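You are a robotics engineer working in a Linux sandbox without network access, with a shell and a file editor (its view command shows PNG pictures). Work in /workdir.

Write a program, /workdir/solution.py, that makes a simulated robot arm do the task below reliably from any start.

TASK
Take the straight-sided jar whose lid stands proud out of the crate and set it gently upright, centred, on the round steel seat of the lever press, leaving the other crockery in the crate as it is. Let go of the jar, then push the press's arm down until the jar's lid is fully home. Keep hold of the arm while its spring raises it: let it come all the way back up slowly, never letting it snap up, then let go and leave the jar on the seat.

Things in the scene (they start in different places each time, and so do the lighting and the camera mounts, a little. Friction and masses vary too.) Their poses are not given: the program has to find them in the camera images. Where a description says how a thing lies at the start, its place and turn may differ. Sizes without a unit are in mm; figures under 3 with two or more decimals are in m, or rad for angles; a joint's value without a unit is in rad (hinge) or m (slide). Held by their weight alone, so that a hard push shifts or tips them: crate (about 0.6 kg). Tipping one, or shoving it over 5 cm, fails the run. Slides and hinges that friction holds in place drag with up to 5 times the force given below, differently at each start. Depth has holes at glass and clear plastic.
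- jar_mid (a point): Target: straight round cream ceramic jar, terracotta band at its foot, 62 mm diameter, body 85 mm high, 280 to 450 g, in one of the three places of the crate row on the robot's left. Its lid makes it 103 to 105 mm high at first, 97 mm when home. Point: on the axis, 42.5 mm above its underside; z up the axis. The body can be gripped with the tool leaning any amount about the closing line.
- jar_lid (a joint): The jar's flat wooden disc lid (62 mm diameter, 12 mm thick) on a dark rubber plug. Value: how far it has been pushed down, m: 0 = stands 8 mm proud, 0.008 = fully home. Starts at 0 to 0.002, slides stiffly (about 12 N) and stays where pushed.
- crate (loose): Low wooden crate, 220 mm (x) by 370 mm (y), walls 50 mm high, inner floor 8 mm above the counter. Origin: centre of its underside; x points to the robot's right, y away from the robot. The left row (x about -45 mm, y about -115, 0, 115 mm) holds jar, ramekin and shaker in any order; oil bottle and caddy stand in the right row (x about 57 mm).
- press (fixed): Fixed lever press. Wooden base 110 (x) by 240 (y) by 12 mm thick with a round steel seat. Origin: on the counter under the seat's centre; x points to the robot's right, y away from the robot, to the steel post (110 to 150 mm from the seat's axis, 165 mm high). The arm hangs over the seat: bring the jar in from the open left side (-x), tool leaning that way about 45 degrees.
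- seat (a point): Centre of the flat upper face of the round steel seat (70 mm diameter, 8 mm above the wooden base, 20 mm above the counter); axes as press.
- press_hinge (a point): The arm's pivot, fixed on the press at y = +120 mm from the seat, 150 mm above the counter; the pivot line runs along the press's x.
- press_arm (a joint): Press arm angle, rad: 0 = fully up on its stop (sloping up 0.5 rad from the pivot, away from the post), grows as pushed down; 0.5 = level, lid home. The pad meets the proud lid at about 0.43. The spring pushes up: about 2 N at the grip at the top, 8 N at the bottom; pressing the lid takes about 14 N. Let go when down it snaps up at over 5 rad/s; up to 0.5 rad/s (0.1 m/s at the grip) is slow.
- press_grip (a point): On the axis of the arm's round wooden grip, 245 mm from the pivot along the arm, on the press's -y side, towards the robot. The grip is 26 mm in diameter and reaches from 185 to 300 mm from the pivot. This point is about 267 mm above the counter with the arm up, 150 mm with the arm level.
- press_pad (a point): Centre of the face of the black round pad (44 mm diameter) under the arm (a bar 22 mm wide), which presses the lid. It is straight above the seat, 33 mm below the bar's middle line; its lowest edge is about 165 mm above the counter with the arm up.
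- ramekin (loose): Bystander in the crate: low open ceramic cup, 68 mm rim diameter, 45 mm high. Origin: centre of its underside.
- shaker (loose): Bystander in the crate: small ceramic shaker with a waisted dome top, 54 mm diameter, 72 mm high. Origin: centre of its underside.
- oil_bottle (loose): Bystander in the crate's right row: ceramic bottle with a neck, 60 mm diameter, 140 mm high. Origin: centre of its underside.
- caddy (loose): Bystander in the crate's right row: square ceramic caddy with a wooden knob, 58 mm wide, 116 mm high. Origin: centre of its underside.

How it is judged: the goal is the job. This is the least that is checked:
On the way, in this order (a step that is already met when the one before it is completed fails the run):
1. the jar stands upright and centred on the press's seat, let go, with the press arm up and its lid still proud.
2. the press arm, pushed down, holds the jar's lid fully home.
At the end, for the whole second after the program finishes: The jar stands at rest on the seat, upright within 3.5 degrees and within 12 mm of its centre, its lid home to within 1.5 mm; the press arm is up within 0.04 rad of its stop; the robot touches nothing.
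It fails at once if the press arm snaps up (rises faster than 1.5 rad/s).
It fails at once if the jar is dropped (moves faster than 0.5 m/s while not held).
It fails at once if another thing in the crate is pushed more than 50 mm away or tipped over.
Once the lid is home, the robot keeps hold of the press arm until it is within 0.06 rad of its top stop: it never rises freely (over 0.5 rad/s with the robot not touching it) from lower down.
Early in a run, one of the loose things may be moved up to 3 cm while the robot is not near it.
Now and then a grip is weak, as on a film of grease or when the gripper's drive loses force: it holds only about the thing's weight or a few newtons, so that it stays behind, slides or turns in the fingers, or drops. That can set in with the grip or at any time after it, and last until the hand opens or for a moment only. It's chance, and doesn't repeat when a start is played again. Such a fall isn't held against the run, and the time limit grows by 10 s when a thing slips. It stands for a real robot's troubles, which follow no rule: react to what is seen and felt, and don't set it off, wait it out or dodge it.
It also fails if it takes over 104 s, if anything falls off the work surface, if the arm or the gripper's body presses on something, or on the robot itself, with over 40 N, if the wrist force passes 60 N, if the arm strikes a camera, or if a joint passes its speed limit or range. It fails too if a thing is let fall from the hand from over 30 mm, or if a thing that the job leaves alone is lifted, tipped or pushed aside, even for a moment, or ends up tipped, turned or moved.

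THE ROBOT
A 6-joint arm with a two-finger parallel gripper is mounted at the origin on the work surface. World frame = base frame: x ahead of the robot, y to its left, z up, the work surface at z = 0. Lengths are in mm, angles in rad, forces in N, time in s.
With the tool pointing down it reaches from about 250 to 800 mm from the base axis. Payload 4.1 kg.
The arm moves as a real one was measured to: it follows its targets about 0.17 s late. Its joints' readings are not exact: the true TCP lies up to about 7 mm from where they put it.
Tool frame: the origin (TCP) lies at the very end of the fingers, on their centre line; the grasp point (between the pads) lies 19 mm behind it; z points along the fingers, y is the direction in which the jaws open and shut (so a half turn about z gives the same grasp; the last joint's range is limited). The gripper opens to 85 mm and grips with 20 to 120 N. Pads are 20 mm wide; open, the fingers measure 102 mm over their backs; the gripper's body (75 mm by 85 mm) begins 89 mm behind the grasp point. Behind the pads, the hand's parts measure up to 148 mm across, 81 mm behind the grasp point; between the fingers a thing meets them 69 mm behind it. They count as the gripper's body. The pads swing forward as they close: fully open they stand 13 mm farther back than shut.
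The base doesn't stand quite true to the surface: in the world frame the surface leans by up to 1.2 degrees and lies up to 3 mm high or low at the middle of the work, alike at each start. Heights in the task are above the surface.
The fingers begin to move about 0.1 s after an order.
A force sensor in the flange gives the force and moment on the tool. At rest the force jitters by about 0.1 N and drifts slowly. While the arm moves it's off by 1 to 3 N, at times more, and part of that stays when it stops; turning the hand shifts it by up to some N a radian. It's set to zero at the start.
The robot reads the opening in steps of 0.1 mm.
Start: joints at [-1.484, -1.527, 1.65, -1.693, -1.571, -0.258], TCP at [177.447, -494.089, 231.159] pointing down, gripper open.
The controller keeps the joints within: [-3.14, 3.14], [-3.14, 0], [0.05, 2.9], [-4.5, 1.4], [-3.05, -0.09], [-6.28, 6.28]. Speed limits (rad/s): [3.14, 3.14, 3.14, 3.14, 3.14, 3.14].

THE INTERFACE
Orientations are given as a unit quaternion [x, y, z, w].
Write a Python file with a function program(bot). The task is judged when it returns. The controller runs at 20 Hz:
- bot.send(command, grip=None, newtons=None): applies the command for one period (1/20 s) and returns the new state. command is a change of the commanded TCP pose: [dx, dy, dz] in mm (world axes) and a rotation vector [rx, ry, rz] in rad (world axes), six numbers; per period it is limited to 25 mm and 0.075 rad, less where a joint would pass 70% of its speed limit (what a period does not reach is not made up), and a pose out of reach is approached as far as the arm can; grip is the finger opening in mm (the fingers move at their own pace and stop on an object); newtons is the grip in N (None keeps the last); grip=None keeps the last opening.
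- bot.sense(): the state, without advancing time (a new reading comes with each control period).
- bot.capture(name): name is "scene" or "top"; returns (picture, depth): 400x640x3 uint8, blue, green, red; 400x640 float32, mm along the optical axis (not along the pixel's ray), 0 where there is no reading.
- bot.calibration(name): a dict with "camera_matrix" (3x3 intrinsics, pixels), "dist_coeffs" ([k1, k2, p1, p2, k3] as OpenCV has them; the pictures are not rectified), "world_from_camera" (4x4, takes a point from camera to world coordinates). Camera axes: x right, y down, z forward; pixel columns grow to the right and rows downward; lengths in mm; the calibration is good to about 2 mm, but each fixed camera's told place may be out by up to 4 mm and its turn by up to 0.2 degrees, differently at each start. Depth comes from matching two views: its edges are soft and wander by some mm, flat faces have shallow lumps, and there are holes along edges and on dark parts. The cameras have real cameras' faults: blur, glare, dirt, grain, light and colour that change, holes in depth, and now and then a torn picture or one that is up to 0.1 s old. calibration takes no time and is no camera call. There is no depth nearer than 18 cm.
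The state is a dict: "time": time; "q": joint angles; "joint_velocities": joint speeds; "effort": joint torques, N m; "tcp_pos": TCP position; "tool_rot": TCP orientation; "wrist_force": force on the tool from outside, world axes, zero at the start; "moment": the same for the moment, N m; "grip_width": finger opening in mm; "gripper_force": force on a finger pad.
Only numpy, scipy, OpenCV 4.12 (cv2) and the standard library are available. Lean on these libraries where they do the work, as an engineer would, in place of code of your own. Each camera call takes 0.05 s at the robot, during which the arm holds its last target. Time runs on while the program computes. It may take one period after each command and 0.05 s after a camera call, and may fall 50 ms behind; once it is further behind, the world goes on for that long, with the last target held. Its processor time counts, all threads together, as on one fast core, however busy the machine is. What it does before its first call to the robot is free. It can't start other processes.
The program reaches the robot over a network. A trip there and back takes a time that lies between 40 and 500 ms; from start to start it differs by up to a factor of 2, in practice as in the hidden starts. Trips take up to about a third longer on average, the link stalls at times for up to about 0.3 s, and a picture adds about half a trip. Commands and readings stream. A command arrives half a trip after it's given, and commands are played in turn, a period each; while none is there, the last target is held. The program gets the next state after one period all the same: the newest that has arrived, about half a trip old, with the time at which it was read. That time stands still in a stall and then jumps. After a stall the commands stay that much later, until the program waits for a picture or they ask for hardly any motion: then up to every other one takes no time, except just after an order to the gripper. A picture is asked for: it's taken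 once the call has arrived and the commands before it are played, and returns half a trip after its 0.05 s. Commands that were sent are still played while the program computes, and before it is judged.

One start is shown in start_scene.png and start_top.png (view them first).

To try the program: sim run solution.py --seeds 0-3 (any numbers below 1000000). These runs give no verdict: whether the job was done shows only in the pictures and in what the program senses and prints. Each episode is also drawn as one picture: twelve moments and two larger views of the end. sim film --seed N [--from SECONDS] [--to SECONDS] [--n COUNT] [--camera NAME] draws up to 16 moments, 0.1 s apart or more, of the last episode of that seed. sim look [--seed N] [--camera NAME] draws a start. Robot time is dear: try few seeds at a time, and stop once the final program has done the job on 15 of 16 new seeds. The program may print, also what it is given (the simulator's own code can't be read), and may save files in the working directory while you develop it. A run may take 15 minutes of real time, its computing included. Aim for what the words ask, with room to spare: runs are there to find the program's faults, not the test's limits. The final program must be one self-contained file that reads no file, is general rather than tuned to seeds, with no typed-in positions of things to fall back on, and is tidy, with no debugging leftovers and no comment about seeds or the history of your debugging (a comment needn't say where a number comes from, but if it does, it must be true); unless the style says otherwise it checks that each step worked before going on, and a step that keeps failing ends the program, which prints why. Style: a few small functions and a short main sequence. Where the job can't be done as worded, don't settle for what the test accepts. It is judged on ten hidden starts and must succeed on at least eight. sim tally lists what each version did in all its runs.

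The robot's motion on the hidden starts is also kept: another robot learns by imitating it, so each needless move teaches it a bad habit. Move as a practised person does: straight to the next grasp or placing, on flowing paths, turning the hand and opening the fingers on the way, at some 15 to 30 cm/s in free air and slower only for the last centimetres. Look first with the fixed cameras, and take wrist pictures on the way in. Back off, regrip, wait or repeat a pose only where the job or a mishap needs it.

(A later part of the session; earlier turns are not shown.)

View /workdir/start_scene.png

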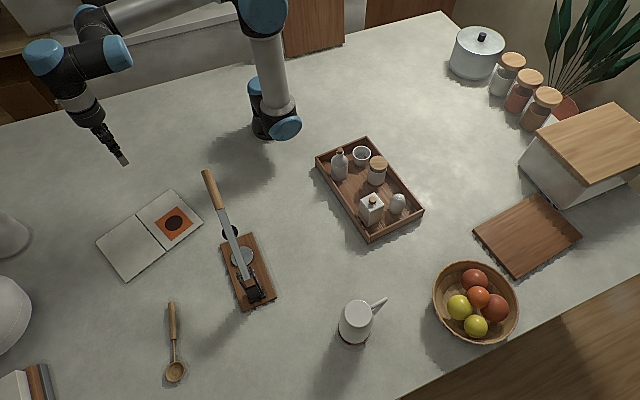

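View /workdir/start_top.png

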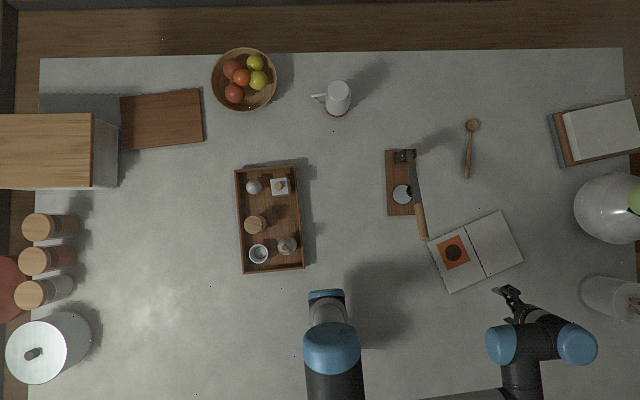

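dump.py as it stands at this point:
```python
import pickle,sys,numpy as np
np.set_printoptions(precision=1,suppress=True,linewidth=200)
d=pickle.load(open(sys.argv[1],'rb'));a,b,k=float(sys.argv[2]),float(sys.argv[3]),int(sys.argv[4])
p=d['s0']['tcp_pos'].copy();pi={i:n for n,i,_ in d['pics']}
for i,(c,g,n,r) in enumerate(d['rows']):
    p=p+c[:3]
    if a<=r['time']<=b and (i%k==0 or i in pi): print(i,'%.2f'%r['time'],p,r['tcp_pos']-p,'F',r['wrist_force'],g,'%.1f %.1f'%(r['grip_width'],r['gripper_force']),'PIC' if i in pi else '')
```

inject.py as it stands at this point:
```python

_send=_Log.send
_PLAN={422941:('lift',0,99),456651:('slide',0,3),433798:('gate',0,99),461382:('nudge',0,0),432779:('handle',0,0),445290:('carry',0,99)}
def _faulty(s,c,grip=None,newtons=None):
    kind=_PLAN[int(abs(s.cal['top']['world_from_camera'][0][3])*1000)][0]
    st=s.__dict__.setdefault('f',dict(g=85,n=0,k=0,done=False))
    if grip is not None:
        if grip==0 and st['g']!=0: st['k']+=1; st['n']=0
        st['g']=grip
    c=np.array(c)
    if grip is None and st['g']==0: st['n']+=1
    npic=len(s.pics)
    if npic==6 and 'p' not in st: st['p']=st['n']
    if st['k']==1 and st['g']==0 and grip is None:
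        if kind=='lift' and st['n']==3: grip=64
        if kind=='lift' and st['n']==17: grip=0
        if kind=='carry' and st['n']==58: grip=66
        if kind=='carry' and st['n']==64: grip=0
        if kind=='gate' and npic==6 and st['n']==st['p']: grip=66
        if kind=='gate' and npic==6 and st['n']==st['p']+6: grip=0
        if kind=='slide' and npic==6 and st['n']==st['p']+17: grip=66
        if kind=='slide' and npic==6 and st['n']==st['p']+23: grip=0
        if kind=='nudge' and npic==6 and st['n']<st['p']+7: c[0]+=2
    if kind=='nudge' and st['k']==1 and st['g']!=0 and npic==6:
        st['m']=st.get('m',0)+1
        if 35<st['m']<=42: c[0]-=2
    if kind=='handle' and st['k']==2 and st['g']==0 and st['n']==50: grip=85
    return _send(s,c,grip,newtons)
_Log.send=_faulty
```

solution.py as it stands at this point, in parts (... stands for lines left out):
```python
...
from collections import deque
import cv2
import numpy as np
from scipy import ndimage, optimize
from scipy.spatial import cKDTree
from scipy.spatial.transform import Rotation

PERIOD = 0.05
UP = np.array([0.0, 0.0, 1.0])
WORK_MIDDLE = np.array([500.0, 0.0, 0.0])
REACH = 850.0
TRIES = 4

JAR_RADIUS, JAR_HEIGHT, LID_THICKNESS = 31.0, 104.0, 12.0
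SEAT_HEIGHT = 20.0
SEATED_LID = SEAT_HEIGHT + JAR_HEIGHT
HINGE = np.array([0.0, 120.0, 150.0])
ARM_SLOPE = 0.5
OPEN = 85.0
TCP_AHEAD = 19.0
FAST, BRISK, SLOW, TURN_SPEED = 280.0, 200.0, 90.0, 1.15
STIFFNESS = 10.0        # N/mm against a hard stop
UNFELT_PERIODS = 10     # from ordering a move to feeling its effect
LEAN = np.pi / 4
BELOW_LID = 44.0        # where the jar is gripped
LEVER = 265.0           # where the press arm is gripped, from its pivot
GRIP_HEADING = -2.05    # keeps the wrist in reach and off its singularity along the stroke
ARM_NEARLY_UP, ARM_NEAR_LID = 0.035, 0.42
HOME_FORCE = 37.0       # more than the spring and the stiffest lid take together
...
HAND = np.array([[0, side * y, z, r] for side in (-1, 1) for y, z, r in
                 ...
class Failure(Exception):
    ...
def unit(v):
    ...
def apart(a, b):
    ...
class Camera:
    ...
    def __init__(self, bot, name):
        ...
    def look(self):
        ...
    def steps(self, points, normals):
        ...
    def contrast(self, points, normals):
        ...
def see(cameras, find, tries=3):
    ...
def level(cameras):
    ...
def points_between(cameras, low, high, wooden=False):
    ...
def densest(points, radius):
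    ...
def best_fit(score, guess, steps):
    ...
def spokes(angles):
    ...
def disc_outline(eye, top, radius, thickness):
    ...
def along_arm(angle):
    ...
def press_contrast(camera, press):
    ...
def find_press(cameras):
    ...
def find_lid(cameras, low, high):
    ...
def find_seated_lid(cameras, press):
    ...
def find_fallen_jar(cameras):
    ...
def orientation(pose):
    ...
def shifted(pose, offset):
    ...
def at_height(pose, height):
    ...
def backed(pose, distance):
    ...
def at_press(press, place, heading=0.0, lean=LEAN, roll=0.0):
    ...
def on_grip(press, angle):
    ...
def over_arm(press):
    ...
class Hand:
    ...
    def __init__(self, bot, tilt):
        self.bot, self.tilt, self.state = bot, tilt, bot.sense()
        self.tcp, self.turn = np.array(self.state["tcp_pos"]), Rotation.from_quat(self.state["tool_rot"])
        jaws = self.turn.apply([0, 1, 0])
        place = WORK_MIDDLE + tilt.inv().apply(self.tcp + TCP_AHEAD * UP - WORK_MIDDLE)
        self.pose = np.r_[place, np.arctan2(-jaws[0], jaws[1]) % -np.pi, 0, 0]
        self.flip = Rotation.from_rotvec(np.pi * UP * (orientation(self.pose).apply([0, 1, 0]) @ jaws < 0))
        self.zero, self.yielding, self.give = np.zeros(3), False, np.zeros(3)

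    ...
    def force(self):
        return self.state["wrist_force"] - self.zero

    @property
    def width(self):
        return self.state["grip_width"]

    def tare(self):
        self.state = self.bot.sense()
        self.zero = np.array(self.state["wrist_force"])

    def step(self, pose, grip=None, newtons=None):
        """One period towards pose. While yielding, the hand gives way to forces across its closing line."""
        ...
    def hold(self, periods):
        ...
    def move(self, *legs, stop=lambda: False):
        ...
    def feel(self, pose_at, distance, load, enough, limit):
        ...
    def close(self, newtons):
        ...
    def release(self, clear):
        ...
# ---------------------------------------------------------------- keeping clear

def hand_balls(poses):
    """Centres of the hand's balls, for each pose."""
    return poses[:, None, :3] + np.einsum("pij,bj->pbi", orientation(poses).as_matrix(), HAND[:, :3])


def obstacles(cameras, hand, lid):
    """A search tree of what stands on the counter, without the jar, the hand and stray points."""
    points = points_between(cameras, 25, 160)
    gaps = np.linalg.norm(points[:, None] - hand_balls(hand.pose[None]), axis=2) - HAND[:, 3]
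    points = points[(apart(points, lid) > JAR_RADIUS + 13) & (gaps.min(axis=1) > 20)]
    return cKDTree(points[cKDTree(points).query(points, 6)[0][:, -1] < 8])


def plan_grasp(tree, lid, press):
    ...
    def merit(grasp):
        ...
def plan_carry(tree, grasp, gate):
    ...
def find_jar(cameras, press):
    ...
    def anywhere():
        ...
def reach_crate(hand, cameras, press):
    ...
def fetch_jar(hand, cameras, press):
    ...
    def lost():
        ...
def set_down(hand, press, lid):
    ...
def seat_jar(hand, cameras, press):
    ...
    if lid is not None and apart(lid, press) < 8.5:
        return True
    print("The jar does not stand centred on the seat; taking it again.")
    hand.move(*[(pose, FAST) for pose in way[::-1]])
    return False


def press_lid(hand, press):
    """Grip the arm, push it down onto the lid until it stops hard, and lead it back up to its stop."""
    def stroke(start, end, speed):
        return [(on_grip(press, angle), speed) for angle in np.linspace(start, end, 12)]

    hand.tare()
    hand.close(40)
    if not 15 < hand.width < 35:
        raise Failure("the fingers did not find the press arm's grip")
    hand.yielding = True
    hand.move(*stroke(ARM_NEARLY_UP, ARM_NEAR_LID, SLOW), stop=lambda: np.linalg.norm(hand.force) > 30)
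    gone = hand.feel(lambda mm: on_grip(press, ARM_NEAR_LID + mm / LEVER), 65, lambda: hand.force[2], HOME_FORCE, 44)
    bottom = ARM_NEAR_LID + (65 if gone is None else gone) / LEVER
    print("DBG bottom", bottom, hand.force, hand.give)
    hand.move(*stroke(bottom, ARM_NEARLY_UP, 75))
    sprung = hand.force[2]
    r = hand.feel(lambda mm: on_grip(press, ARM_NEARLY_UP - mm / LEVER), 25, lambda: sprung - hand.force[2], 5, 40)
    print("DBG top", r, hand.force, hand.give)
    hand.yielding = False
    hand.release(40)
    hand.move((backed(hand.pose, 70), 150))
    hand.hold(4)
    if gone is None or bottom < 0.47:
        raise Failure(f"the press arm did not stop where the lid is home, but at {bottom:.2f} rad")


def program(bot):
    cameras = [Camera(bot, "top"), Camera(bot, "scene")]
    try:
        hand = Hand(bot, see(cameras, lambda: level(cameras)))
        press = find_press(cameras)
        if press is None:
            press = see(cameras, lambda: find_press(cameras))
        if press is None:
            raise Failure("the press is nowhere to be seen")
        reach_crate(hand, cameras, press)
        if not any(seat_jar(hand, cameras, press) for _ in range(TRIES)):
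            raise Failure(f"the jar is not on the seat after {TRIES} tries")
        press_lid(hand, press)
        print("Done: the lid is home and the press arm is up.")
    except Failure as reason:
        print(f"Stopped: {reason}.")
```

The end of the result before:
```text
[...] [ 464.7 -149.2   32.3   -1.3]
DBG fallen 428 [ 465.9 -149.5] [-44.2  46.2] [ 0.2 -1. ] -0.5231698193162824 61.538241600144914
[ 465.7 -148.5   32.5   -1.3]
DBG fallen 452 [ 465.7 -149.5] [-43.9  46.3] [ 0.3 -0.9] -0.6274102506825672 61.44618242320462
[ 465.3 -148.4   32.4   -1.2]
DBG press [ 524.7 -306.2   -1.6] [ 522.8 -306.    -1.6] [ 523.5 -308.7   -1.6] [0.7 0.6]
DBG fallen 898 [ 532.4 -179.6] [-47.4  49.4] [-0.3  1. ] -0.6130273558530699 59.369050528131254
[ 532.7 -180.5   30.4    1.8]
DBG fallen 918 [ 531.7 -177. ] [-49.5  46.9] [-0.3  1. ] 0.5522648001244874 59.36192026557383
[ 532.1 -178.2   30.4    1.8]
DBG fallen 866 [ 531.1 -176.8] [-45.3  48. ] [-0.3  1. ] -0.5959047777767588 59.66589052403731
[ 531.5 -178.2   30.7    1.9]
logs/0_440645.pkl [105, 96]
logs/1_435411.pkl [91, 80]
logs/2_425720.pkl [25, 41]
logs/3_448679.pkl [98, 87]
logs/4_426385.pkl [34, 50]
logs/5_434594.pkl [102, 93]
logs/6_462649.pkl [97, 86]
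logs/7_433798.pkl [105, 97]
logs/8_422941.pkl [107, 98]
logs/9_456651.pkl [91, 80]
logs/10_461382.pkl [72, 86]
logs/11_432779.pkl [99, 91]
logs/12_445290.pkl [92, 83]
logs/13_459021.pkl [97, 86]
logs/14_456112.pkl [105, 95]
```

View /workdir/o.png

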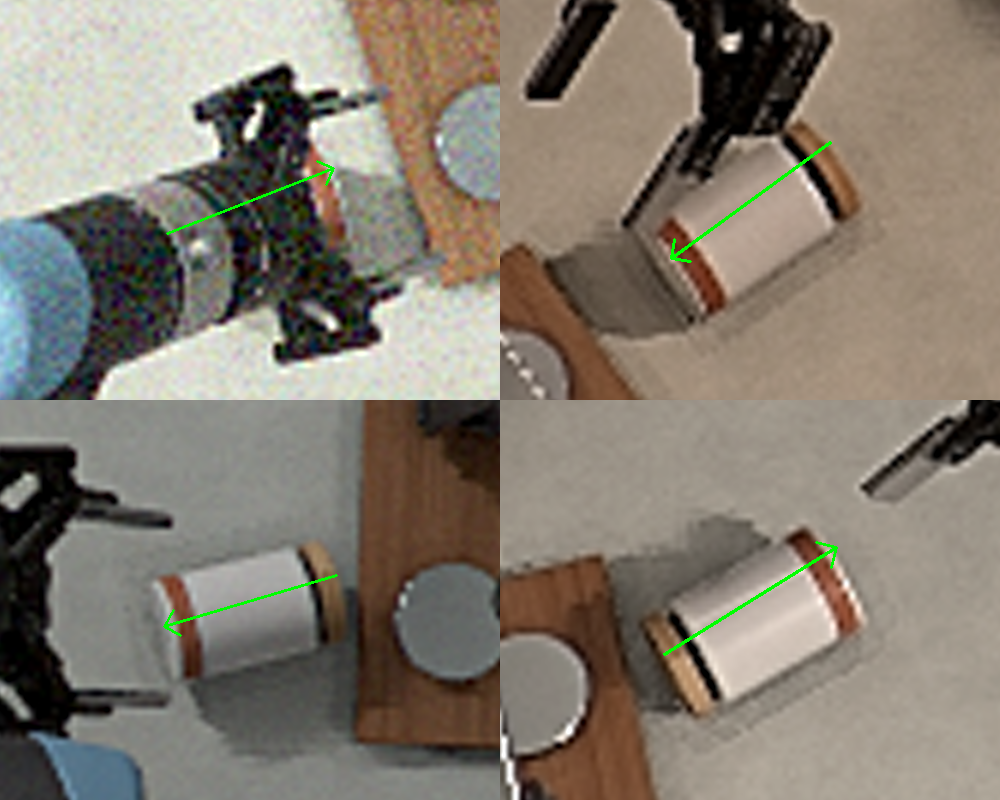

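```bash
cd /workdir; python3 - <<'E'
s=open('solution.py').read()
def rep(a,b):
    global s
    assert s.count(a)==1,a
    s=s.replace(a,b)
rep('''        self.flip = Rotation.from_rotvec(np.pi * UP * (orientation(self.pose).apply([0, 1, 0]) @ jaws < 0))
''','''        self.flip = Rotation.identity() if orientation(self.pose).apply([0, 1, 0]) @ jaws > 0 else HALF_TURN
''')
rep("WORK_MIDDLE = np","HALF_TURN = Rotation.from_rotvec(np.pi * UP)\nWORK_MIDDLE = np")
rep('''    def tare(self):''','''    @property
    def holds_jar(self):
        return 50 < self.width < 68

    def tare(self):''')
a=s.index("def obstacles(");b=s.index("def press_lid(")
s=s[:a]+'''def obstacles(cameras, hand, jar, radius=JAR_RADIUS + 13, high=160):
    """A search tree of what stands on the counter, without the jar, the hand and stray points."""
    points = points_between(cameras, 25, high)
    gaps = np.linalg.norm(points[:, None] - hand_balls(hand.pose[None]), axis=2) - HAND[:, 3]
    points = points[((apart(points, jar) > radius) | (points[:, 2] > jar[2] + 50)) & (gaps.min(axis=1) > 20)]
    return cKDTree(points[cKDTree(points).query(points, 6)[0][:, -1] < 8])


def room(tree, grasp):
    """The least gap round the open hand on its way into a grasp."""
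    balls = hand_balls(np.array([backed(grasp, distance) for distance in (0, 20, 40, 70)]))
    return (tree.query(balls, distance_upper_bound=100)[0] - HAND[:, 3]).min()


def overreach(grasp):
    """How far the wrist leaves its comfortable ring round the base on its way into a grasp."""
    radius = np.hypot(*backed(grasp, 410)[:2])
    return max(radius - 740, 260 - radius, 0)


def plan_grasp(tree, lid, press):
    """The grasp on the standing jar, as near to the press's heading as room and reach allow."""
    turns = np.linspace(-0.9, 0.9, 19) if apart(lid, press) > 110 else [0]
    return max((np.r_[lid - BELOW_LID * UP, press[2] + turn, LEAN, 0] for turn in turns),
               key=lambda grasp: min(room(tree, grasp), 18) - 8 * abs(grasp[3] - press[2]) - 0.3 * overreach(grasp))


def plan_gate(tree, press):
    """Where the jar is sighted before it goes under the arm: off the press's base if the crate allows."""
    gate = at_press(press, [-92, 0, SEATED_LID - BELOW_LID + 17])
    if apart(tree.data, gate).min() < JAR_RADIUS + 20:
        return at_press(press, [-75, 0, SEATED_LID - BELOW_LID + 24])
    return gate


def plan_carry(tree, start, gate):
    """Legs that lift the jar, pass over what stands on the way and sink to the gate."""
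    if apart(start, gate) < 120:
        return [(at_height(start, gate[2]), 150), (gate, SLOW)]
    line = np.linspace(start, gate, 31)
    line = line[apart(line, gate) > 30]
    tops = np.where(apart(tree.data, line[:, None]) < JAR_RADIUS + 30, tree.data[:, 2], 0).max(axis=1)
    cruise = max(tops.max(), 50) + 40 + JAR_HEIGHT - BELOW_LID
    last = line[np.flatnonzero(tops >= 0.6 * tops.max())[-1]]
    return [(shifted(start, np.clip(cruise - start[2], 0, 15) * UP), SLOW), (at_height(start, cruise), BRISK),
            (at_height(last, cruise), FAST), (gate, BRISK)]


# ---------------------------------------------------------------- the job

def find_standing_lid(cameras, press):
    lid = find_seated_lid(cameras, press)
    return find_lid(cameras, 92, 130) if lid is None else lid


def reach_crate(hand, cameras, press, lid):
    """From the start, over the press, to just short of the jar."""
    ready = backed(plan_grasp(obstacles(cameras, hand, lid), lid, press), 120)
    over = [at_height(hand.pose + share * (ready - hand.pose), 380) for share in (0.2, 0.55)]
    hand.move(*[(pose, FAST) for pose in (*over, ready)])


def take(hand, grasp):
    """Go into a grasp, over the crockery if the hand is not near it yet, and close."""
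    ready = backed(grasp, 120)
    far = apart(hand.pose, ready) > 70 or np.linalg.norm((hand.pose - ready)[3:]) > 0.7
    over = [(at_height(pose, max(hand.pose[2], 210)), FAST) for pose in (hand.pose, ready) if far]
    hand.move(*over, (backed(grasp, 65), BRISK), (grasp, SLOW))
    hand.tare()
    hand.close(50)


def carry(hand, *legs):
    """Move with the jar; stops and returns False if the jar is lost or meets something."""
    return hand.holds_jar and hand.move(*legs, stop=lambda: not hand.holds_jar or np.linalg.norm(hand.force) > 20)


def right_jar(hand, cameras, press, jar):
    """Take the fallen jar from its lid's end and swing it upright; returns the obstacles.

    If there is no room on that side, lay it down again with its lid to the left and return None.
    """
    tree = obstacles(cameras, hand, jar, radius=66, high=320)
    turn = (jar[3] - press[2] + np.pi) % (2 * np.pi) - np.pi
    grasp = np.r_[jar[:3] - (JAR_HEIGHT / 2 - BELOW_LID) * spokes(jar[3:])[0], press[2] + turn, LEAN, 0]
    if room(tree, grasp) > 8 and overreach(grasp) < 30:
        take(hand, grasp)
        lifted = at_height(grasp, 220)
        if carry(hand, (lifted, BRISK), (np.r_[lifted[:3], press[2] + np.copysign(np.pi, turn), -LEAN, 0], FAST)):
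            # The same orientation, told as the usual lean with the jaws swapped.
            hand.pose, hand.flip = np.r_[lifted[:3], press[2], LEAN, 0], HALF_TURN * hand.flip
            return tree
        hand.release(70)
        return None
    grasp, turned = np.r_[jar[:3], press[2] + turn, 0, 0], np.r_[jar[:3], press[2], 0, 0]
    if min(room(tree, pose) for pose in (grasp, *np.linspace(grasp, turned, 9) + 40 * np.eye(6)[2])) < 5:
        raise Failure("the jar has fallen where the hand has no room to take it")
    take(hand, grasp)
    if carry(hand, (shifted(grasp, 40 * UP), SLOW), (shifted(turned, 40 * UP), SLOW), (shifted(turned, 6 * UP), SLOW)):
        lower(hand)
    hand.release(70)
    hand.move((shifted(hand.pose, 80 * UP), BRISK), (backed(np.r_[turned[:4], LEAN, 0], 260), FAST))
    return None


def pick_jar(hand, cameras, press):
    """Get the jar upright in the hand, wherever it stands or lies; returns the obstacles."""
    for attempt in range(TRIES + 1):
        lid = see(cameras, lambda: find_standing_lid(cameras, press), tries=2)
        if lid is not None:
            tree = obstacles(cameras, hand, lid)
            take(hand, plan_grasp(tree, lid, press))
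            return tree
        if attempt == 0:  # the hand may hide it
            hand.move((backed(hand.pose, 130), FAST))
        elif (jar := find_fallen_jar(cameras)) is not None and (tree := right_jar(hand, cameras, press, jar)):
            return tree
    raise Failure("cannot find the jar or get it upright")


def lower(hand):
    """Lower the jar until something bears it. False if nothing does."""
    start, hanging = hand.pose, hand.force[2]
    gone = hand.feel(lambda mm: shifted(start, -mm * UP), 18, lambda: hand.force[2] - hanging, 2.5, 28)
    print("DBG touch", gone)
    return gone is not None


def place_jar(hand, cameras, press, tree):
    """Bring the jar beside the seat, see how it sits in the hand, slide it under the arm and set it down."""
    gate = plan_gate(tree, press)
    carry(hand, *plan_carry(tree, hand.pose, gate))
    hand.hold(4)
    if not hand.holds_jar or apart(hand.pose, gate) > 40:
        return False
    lid = see(cameras, lambda: find_lid(cameras, hand.pose[2], hand.pose[2] + BELOW_LID + 20))
    if lid is None:
        return False
    print("DBG in hand", lid - hand.pose[:3])
    above = shifted(hand.pose, np.r_[press[:2], SEATED_LID + 4] - lid)
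    raised = at_height(hand.pose, max(hand.pose[2], above[2] + 12))
    nearly = at_height((hand.pose + 4 * above) / 5, above[2] + 12)
    return carry(hand, (raised, SLOW), (nearly, 130), (above, 60)) and lower(hand)


def seat_jar(hand, cameras, press):
    """One try at seating the jar. True with the open hand round the arm's grip, False left of the press."""
    placed = place_jar(hand, cameras, press, pick_jar(hand, cameras, press))
    hand.release(70)
    if not placed:
        print("The jar slipped or met something; taking it again.")
        hand.move((backed(hand.pose, 100 if hand.pose[2] < 150 else 20), 150))
        return False
    way = over_arm(press)
    hand.move((backed(hand.pose, 55), 120), *[(pose, FAST) for pose in way], (on_grip(press, ARM_NEARLY_UP), 120))
    lid = see(cameras, lambda: find_seated_lid(cameras, press))
    if lid is not None and apart(lid, press) < 8.5:
        return True
    print("The jar does not stand centred on the seat; taking it again.")
    hand.move(*[(pose, FAST) for pose in way[::-1]])
    return False


'''+s[b:]
rep('''        press = find_press(cameras)
        if press is None:
            press = see(cameras, lambda: find_press(cameras))
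        if press is None:
            raise Failure("the press is nowhere to be seen")
        reach_crate(hand, cameras, press)
''','''        press = find_at_start(cameras, lambda: find_press(cameras), "the press")
        reach_crate(hand, cameras, press, find_at_start(cameras, lambda: find_lid(cameras, 92, 130), "the jar"))
''')
rep('''def find_standing_lid(''','''def find_at_start(cameras, find, what):
    """What find makes of the pictures at hand, or else of new ones."""
    found = find()
    if found is None and (found := see(cameras, find)) is None:
        raise Failure(f"cannot find {what}")
    return found


def find_standing_lid(''')
open('solution.py','w').write(s)
E
sed -i "s/422941:('lift',0,99),456651:('slide',0,3)/422941:('carry2',0,99),456651:('late',0,3)/" inject.py
sed -i "s/^        if kind=='gate' and npic==6 and st\['n'\]==st\['p'\]: grip=66/&\n        if kind=='carry2' and st['n']==48: grip=66\n        if kind=='carry2' and st['n']==54: grip=0\n        if kind=='late' and npic==6 and st['n']==st['p']+7: grip=66\n        if kind=='late' and npic==6 and st['n']==st['p']+13: grip=0/" inject.py
cat solution.py wrap.py inject.py > faults.py; sim run faults.py --seeds 7-9;  sim run faults.py --seeds 12
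```

```text
seed 7: stopped at 19.38 s: the force at the wrist passed 60 N (19.38 s, 0.11 s of it while the program computed)
  peaks (forces smoothed over 0.04 s; joint_speed as a share of its limit): {'wrist_N': 67.66, 'joint_speed': 0.69}
  printed:
    DBG press [ 574.45 -101.92   -1.34] [ 572.74 -102.61   -1.32] [ 568.09 -100.15   -1.33] [0.61 0.62]
    DBG lid 400 [495.62 321.16 110.3 ] [492.91 327.29] 114.2 0.5
    DBG lid 395 [495.04 322.85 110.66] [493.32 327.07] 114.4 0.4
    The jar slipped or met something; taking it again.
    DBG fallen 838 [478.58 -13.41] [-46.98  49.83] [0.59 0.8 ] -0.537569356500385 61.15500727656607
    logs/21_422941.pkl
seed 8: ran (47.48 s, 0.11 s of it while the program computed)
  peaks (forces smoothed over 0.04 s; joint_speed as a share of its limit): {'wrist_N': 39.19, 'joint_speed': 0.44}
  printed:
    DBG press [ 618.75 -215.11   -1.51] [ 613.51 -215.46   -1.5 ] [ 615.72 -214.97   -1.51] [0.63 0.65]
    DBG lid 380 [485.14 320.36 107.3 ] [482.71 324.15] 111.3 0.52
    DBG lid 388 [486.85 320.5  106.64] [484.91 321.64] 110.6 0.4
    DBG lid 550 [ 612.96 -122.2   135.26] [ 612.36 -123.21] 139.1 0.65
    DBG in hand [ 3.59  0.19 42.07]
    The jar slipped or met something; taking it again.
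    DBG fallen 931 [616.33 -62.05] [-51.36  47.17] [-0.09 -1.  ] 0.5328862907246367 59.52782987196474
    DBG lid 530 [ 614.93 -129.77  138.28] [ 612.99 -129.91] 142.8 0.63
    DBG in hand [ 4.23 -6.51 45.8 ]
    DBG touch 4.878331115341052
    DBG seated [-4.45 -1.14] 0.37926066 0.24943985
    DBG bottom 0.5225874938801061 [ 0.18 -1.87 37.62] [-2.16  0.46  0.41]
    DBG top 9.408200894421809 [ -3.28  -0.18 -12.31] [-0.34 -0.37 -0.42]
    Done: the lid is home and the press arm is up.
    logs/23_456651.pkl
seed 9: ran (30.71 s, 0.12 s of it while the program computed)
  peaks (forces smoothed over 0.04 s; joint_speed as a share of its limit): {'wrist_N': 15.0, 'joint_speed': 0.62}
  printed:
    DBG press [ 499.77 -302.36   -1.28] [ 503.74 -303.96   -1.3 ] [ 493.72 -302.27   -1.28] [0.62 0.67]
    DBG lid 435 [546.65 327.26 109.38] [545.83 332.67] 113.4 0.65
    DBG lid 440 [546.64 329.04 107.71] [545.34 333.41] 111.5 0.65
    DBG lid 533 [ 478.8  -214.25  135.05] [ 475.53 -215.98] 138.9 0.61
    DBG in hand [ 2.37 -1.23 41.88]
    DBG touch 7.656470453241164
    The jar does not stand centred on the seat; taking it again.
    Stopped: cannot find the jar or get it upright.
    logs/22_433798.pkl
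seed 7 drawn, picture: /workdir/pics/film_30_7.png
seed 8 drawn, picture: /workdir/pics/film_30_8.png
seed 9 drawn, picture: /workdir/pics/film_30_9.png
3 run
seed 12: ran (83.18 s, 0.12 s of it while the program computed)
  peaks (forces smoothed over 0.04 s; joint_speed as a share of its limit): {'wrist_N': 41.36, 'joint_speed': 0.47}
  printed:
    DBG press [ 524.69 -306.16   -1.61] [ 522.82 -305.98   -1.61] [ 523.53 -308.68   -1.61] [0.66 0.6 ]
    DBG lid 385 [412.73 318.12 108.39] [412.52 320.87] 112.3 0.51
    DBG lid 413 [413.56 318.78 108.55] [412.98 320.59] 112.3 0.51
    The jar slipped or met something; taking it again.
    DBG fallen 839 [ 580.57 -136.56] [-52.04  49.26] [-0.78  0.63] 0.7221111135591826 61.12040353620025
    DBG fallen 760 [ 586.93 -141.15] [-51.81  51.66] [-0.77  0.64] 0.7160758472001457 59.645582466321954
    DBG touch 5.485480636241068
    DBG fallen 847 [ 593.34 -150.19] [-46.12  47.13] [ 0.07 -1.  ] 0.599562834518884 60.58902806038666
    DBG lid 494 [ 529.04 -217.07  140.01] [ 527.1  -219.72] 144.1 0.58
    DBG in hand [ 0.46 -4.32 47.1 ]
    DBG touch 5.710467823191806
    DBG seated [-2.38  8.44] 0.30616805 0.30616805
    The jar does not stand centred on the seat; taking it again.
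    DBG seated [ 2.41 -1.54] 0.30550912 0.29459515
    DBG lid 518 [ 530.07 -212.18  132.85] [ 528.62 -214.74] 136.9 0.61
    DBG in hand [ 1.97  0.66 39.94]
    DBG touch 7.3065450631268405
    DBG seated [-1.94  0.41] 0.36785993 0.23093425
    DBG bottom 0.5241964142478228 [-0.16 -5.59 39.6 ] [-1.65  0.42  0.3 ]
    DBG top 9.797476033355304 [ -2.91   1.93 -10.31] [-0.29 -0.42 -0.36]
    Done: the lid is home and the press arm is up.
    logs/24_445290.pkl
seed 12 drawn, picture: /workdir/pics/film_31_12.png
1 run
```

View /workdir/pics/film_30_7.png

View /workdir/pics/film_30_9.png

```bash
cd /workdir; python3 dump.py logs/22_* 11 17 2; python3 dump.py logs/21_* 12 20 4; python3 - <<'E'
import pickle,numpy as np
d=pickle.load(open('logs/21_422941.pkl','rb'))
for r in d['rows'][-100::8]:print(r[3]['q'].round(2))
E
```

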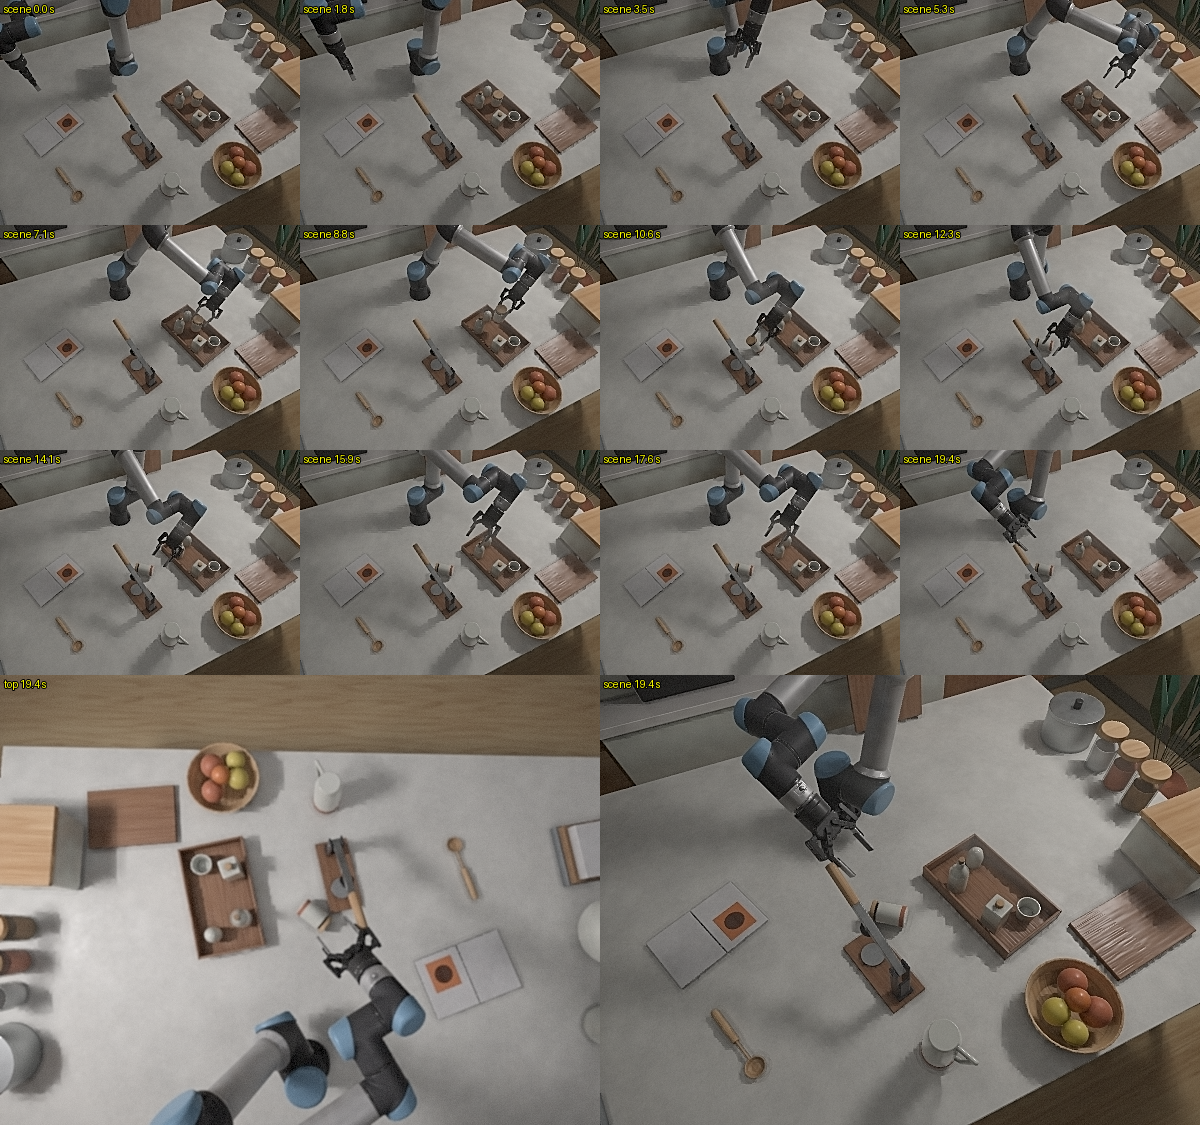

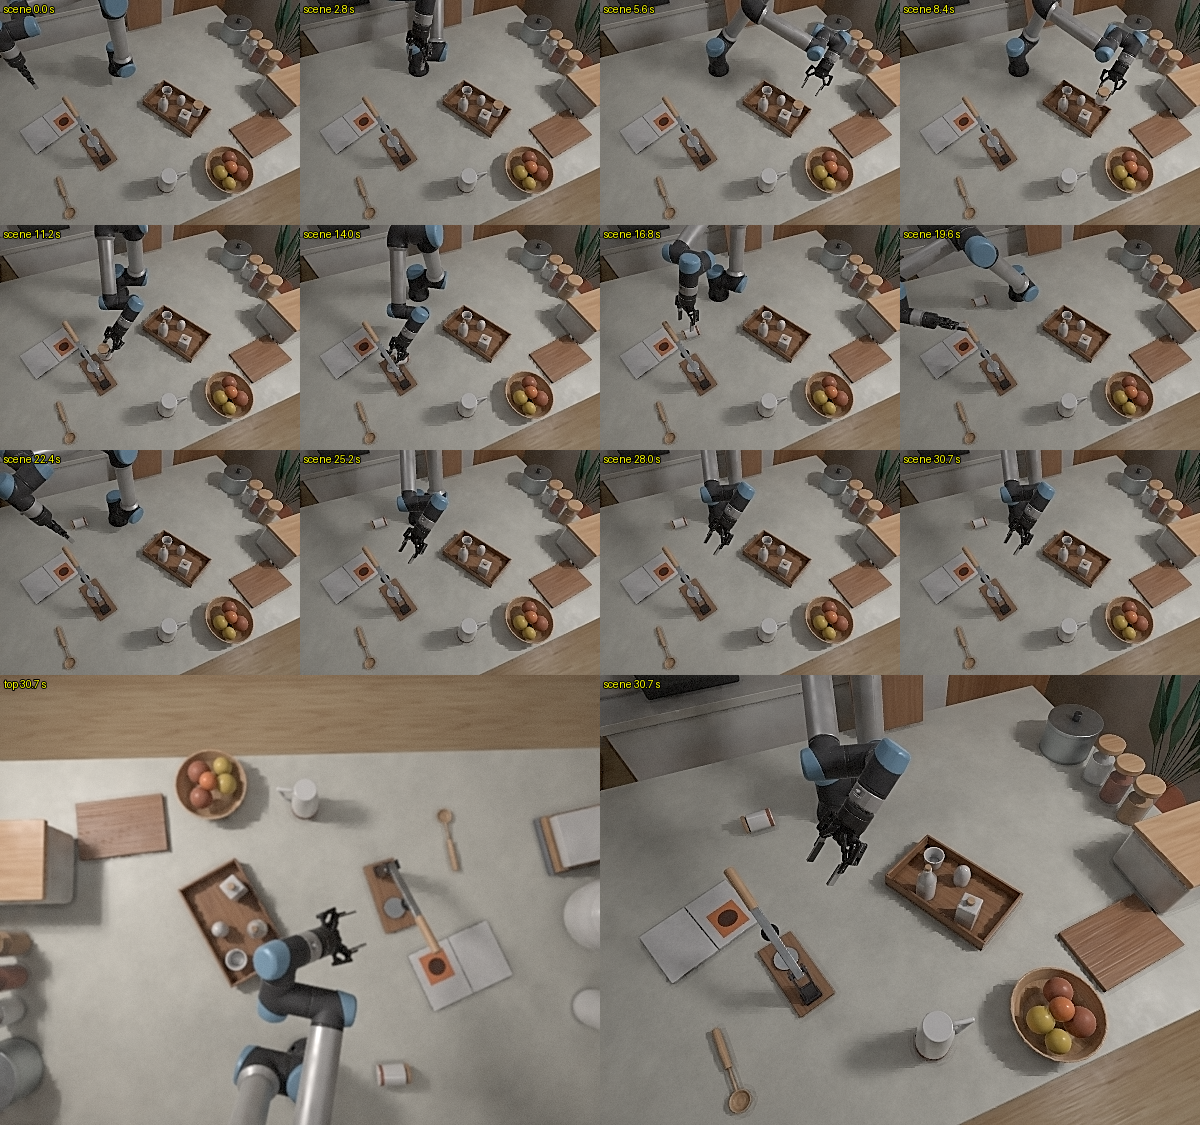

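```text
198 11.02 [ 477.3 -228.6   80.9] [ 3.2 22.1  8.4] F [-0.6  0.8 -3.1] None 58.7 55.2 
200 11.11 [ 477.3 -228.7   80.8] [ 1.5 11.2  4. ] F [-0.5  1.2 -1.2] None 58.7 55.2 
202 11.21 [ 477.3 -228.7   80.8] [0.4 4.4 1.2] F [-0.3  0.2 -2.8] None 58.7 55.2 
204 11.82 [ 477.3 -228.8   80.9] [-0.2  0.3 -0.4] F [-0.5  0.9 -2.1] 66 58.7 55.2 PIC
206 11.93 [ 477.8 -230.7   81.1] [-0.7  2.2 -0.6] F [-0.5  0.6 -2.1] None 58.7 55.2 
208 12.02 [ 479.3 -236.4   81.4] [-2.2  7.9 -1. ] F [-0.4  1.3 -1.8] None 59.2 44.5 
210 12.12 [ 482.  -246.4   81.6] [-4.5 17.  -0.7] F [-0.6  1.8  0.5] 0 66.0 0.0 
212 12.22 [ 485.2 -258.5   81.6] [-7.  26.4 -0.4] F [-0.3  0.8  0.4] None 66.0 0.0 
214 12.32 [ 488.6 -271.1   81.4] [-8.6 32.9  0. ] F [-0.7  1.6  0.9] None 65.4 0.0 
216 12.42 [ 491.8 -283.2   81. ] [-8.9 35.4  1.4] F [-4.7  9.5 14.3] None 58.7 54.2 
218 12.53 [ 494.6 -293.7   80. ] [-8.2 33.5  2.7] F [-2.2  6.7 12.4] None 58.7 55.2 
220 12.62 [ 496.7 -301.4   77.8] [-7.1 29.3  4.3] F [-0.6  6.8  6.8] None 58.7 55.7 
222 12.72 [ 498.1 -307.    74.8] [-6.1 24.5  6.1] F [-0.3  4.9  1.3] None 58.7 55.3 
224 12.82 [ 499.3 -311.3   71.9] [-4.7 19.   7.4] F [-0.9  4.8 -0. ] None 58.7 54.7 
226 12.92 [ 500.  -314.2   69.8] [-3.5 14.1  7.3] F [-0.7  4.4  2. ] None 58.7 54.1 
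228 13.02 [ 500.4 -315.4   68.9] [-2.3  9.3  5.6] F [-0.6  3.9  2.6] None 58.7 53.7 
230 13.12 [ 500.4 -315.7   68.8] [-1.2  5.2  3.2] F [-1.4  3.4  3.4] None 58.7 53.6 
232 13.22 [ 500.4 -315.6   68.2] [-0.5  2.3  2. ] F [-1.4  2.7  3.2] None 58.7 53.5 
234 13.32 [ 500.4 -315.6   67.7] [-0.1  0.8  1.6] F [-1.1  3.1  3.3] None 58.7 53.4 
236 13.42 [ 500.4 -315.6   67.1] [0.  0.3 1.7] F [-1.4  3.4  3.4] None 58.7 53.5 
238 13.52 [ 500.4 -315.6   66.5] [0.1 0.2 1.7] F [-1.4  3.3  3.6] None 58.7 53.5 
240 13.62 [ 500.4 -315.6   66. ] [0.1 0.1 1.7] F [-1.3  3.2  2.9] None 58.7 53.4 
242 13.72 [ 500.4 -315.6   65.4] [0.1 0.1 1.7] F [-1.4  3.2  3.2] None 58.7 53.4 
244 13.82 [ 500.4 -315.6   64.9] [0.1 0.1 1.7] F [-1.5  3.2  3.4] None 58.7 53.5 
246 13.93 [ 500.4 -315.6   64.3] [0.1 0.1 1.7] F [-1.3  3.   3.6] None 58.7 53.5 
248 14.02 [ 500.4 -315.6   63.8] [0.1 0.1 1.7] F [-1.4  3.1  3.8] None 58.7 53.4 
250 14.12 [ 500.4 -315.6   63.2] [0.1 0.1 1.7] F [-1.4  3.2  3.6] None 58.7 53.4 
252 14.22 [ 500.4 -315.6   62.7] [0.1 0.1 1.7] F [-1.1  3.3  3.9] None 58.7 53.4 
254 14.32 [ 500.4 -315.6   62.1] [0.1 0.1 1.8] F [-1.2  3.4  4. ] None 58.7 53.5 
256 14.42 [ 500.4 -315.6   61.6] [0.1 0.1 1.8] F [-0.9  3.3  4. ] None 58.7 53.5 
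258 14.52 [ 500.4 -315.6   61. ] [0.1 0.  1.8] F [-0.9  2.5  3.8] None 58.7 53.4 
260 14.62 [ 500.4 -315.6   60.6] [ 0.2 -0.   1.9] F [-0.7  2.   4.7] None 58.7 53.4 
262 14.72 [ 500.4 -315.5   60.1] [ 0.2 -0.1  1.9] F [-0.9  1.6  5.4] None 58.7 53.4 
264 14.82 [ 500.4 -315.6   61.1] [ 0.2 -0.1  0.4] F [-0.9  1.1  5.9] None 58.7 53.4 
266 14.92 [ 500.4 -315.6   61.1] [ 0.2 -0.2 -0. ] F [-0.5  0.9  6.1] 85.0 58.7 53.5 
268 15.02 [ 500.4 -315.6   61.1] [ 0.2 -0.2 -0.2] F [-0.4  1.3  5.7] 85.0 58.7 53.4 
270 15.12 [ 500.4 -315.6   61.1] [ 0.  -0.  -0.1] F [-0.7  0.9  1.4] 85.0 65.8 0.0 
272 15.22 [ 500.4 -315.4   61.3] [ 0.  -0.2 -0.2] F [-0.4  0.8  1.6] None 80.7 0.0 
274 15.31 [ 500.  -314.    62.8] [ 0.4 -1.5 -1.7] F [-0.1  0.6  1.2] None 85.0 0.0 
276 15.42 [ 498.8 -310.    67.1] [ 1.6 -5.5 -5.9] F [-0.4  0.6  1.2] None 85.0 0.0 
278 15.52 [ 496.9 -303.3   74.2] [  3.3 -11.7 -12.5] F [-0.7  0.5  0.8] None 85.0 0.0 
280 15.62 [ 494.6 -295.4   82.6] [  4.9 -17.3 -18.6] F [-0.2  0.2  1.2] None 85.0 0.0 
282 15.72 [ 491.7 -287.    92.1] [  6.6 -21.8 -23.9] F [-0.8 -0.2  0.3] None 85.0 0.0 
284 15.82 [ 486.8 -277.3  104.6] [  9.8 -25.2 -29.6] F [-0.5 -0.3  1.5] None 85.0 0.0 
286 15.92 [ 478.8 -265.7  121.7] [ 15.5 -29.3 -38.5] F [ 0.1 -0.4 -0. ] None 85.0 0.0 
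288 16.02 [ 468.1 -254.7  142.2] [ 23.  -31.7 -49. ] F [-0.5  0.5  0.4] None 85.0 0.0 
290 16.12 [ 455.1 -248.3  163.8] [ 30.  -27.3 -56. ] F [ 0.   1.7 -0.5] None 85.0 0.0 
292 16.22 [ 440.6 -248.   185.3] [ 37.3 -17.5 -61.8] F [-0.6  0.3 -0.6] None 85.0 0.0 
294 16.32 [ 425.  -251.2  206.9] [ 42.7  -5.  -63.7] F [-0.4  1.1  1. ] None 85.0 0.0 
296 16.43 [ 409.1 -255.2  228.7] [ 45.4   3.9 -63.1] F [-1.3  3.   1.6] None 85.0 0.0 
298 16.52 [ 393.7 -259.4  250. ] [ 48.1   7.7 -65.2] F [-0.   2.   0.4] None 85.0 0.0 
300 16.62 [ 380.3 -264.6  268. ] [ 46.4   9.9 -62. ] F [ 0.3  2.4 -0. ] None 85.0 0.0 
302 16.72 [ 370.5 -271.7  280.5] [ 40.4  13.2 -53.1] F [0.5 2.1 0.2] None 85.0 0.0 
304 16.82 [ 363.8 -280.3  288.3] [ 31.8  17.8 -40.4] F [-0.1  0.8  0.2] None 85.0 0.0 
306 16.92 [ 358.4 -289.6  294.2] [ 24.1  22.1 -29.1] F [-1.1  0.  -1.8] None 85.0 0.0 
212 12.19 [547.7 -10.7  99.3] [  3.9 -15.4 -16.3] F [ 0.2  0.9 -0.5] None 85.0 0.0 
216 12.38 [542.6   9.5 120.6] [  8.5 -34.  -35.9] F [-0.4  0.9 -1.2] None 85.0 0.0 
220 12.59 [537.6  29.3 141.4] [ 10.7 -42.5 -45. ] F [-0.1  0.5 -2.7] None 85.0 0.0 
224 12.79 [534.8  40.6 153.3] [  9.  -35.  -37.1] F [-0.7  0.7 -1.1] None 85.0 0.0 
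228 14.57 [534.4  42.  154.9] [ 0.1 -0.3 -0.4] F [-0.4  0.8 -1.1] None 85.0 0.0 PIC
232 14.78 [531.2  54.8 168.4] [  3.3 -13.1 -13.8] F [-0.2  0.7 -0.9] None 85.0 0.0 
236 14.97 [522.6  89.2 204.6] [ 11.4 -46.  -48.6] F [-0.1 -0.1 -1.3] None 85.0 0.0 
240 15.18 [514.7 120.8 237.9] [ 15.6 -62.  -65.7] F [ 0.8  1.1 -2.8] None 85.0 0.0 
244 15.38 [512.4 129.7 247.4] [ 10.5 -38.4 -41. ] F [ 0.3  1.2 -0.5] None 85.0 0.0 
246 17.07 [512.4 129.6 247.5] [0.1 0.2 0. ] F [-0.2  1.1 -1. ] None 85.0 0.0 PIC
248 17.18 [511.9 127.6 247.5] [0.5 2.2 0. ] F [-0.4  1.  -1.2] None 85.0 0.0 
252 17.38 [508.  112.5 247.4] [ 4.4 17.2  0.2] F [-0.3  1.  -1.1] None 85.0 0.0 
256 17.57 [502.   90.3 247.1] [ 9.7 35.2  0.2] F [ 0.5  2.  -1. ] None 85.0 0.0 
260 17.77 [495.5  68.5 247. ] [12.8 42.3 -0.3] F [ 0.2  3.  -0.8] None 85.0 0.0 
264 17.98 [488.5  47.2 246.8] [13.4 41.1 -0.9] F [ 0.2  2.  -1. ] None 85.0 0.0 
268 18.18 [480.8  26.2 246.6] [14.1 39.8 -1.5] F [-1.8  2.6 -1.5] None 85.0 0.0 
272 18.38 [472.5   5.3 246.4] [15.4 39.7 -1.7] F [-3.6  3.3 -1.2] None 85.0 0.0 
276 18.57 [463.4 -15.5 246.2] [16.5 39.6 -2.2] F [-4.   2.6 -1.6] None 85.0 0.0 
280 18.77 [453.7 -36.5 246.1] [17.5 40.4 -3.3] F [-4.1  1.5 -1.2] None 85.0 0.0 
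284 18.98 [443.3 -57.9 245.9] [19.5 42.7 -3.5] F [-5.3  1.7 -1.3] None 85.0 0.0 
288 19.18 [435.1 -74.6 239. ] [19.3 40.1  4. ] F [-4.   0.1 -1.8] None 85.0 0.0 
[ 0.1  -1.25  2.02 -2.48 -2.33  1.37]
[ 0.1  -1.24  2.02 -2.5  -2.33  1.36]
[ 0.1  -1.24  2.02 -2.5  -2.33  1.36]
[ 0.1  -1.24  2.02 -2.49 -2.33  1.36]
[ 0.14 -1.28  1.99 -2.38 -2.34  1.42]
[ 0.23 -1.35  1.9  -2.13 -2.34  1.55]
[ 0.24 -1.36  1.89 -2.1  -2.34  1.56]
[ 0.4  -1.39  1.64 -1.68 -2.33  1.78]
[ 0.4  -1.4   1.65 -1.69 -2.34  1.76]
[ 0.34 -1.57  1.93 -2.13 -2.32  1.29]
[ 0.1  -1.83  2.27 -2.66 -2.01  0.52]
[-0.39 -2.09  2.44 -2.66 -1.37 -0.2 ]
[-0.87 -2.17  2.38 -2.11 -0.86 -1.08]
```

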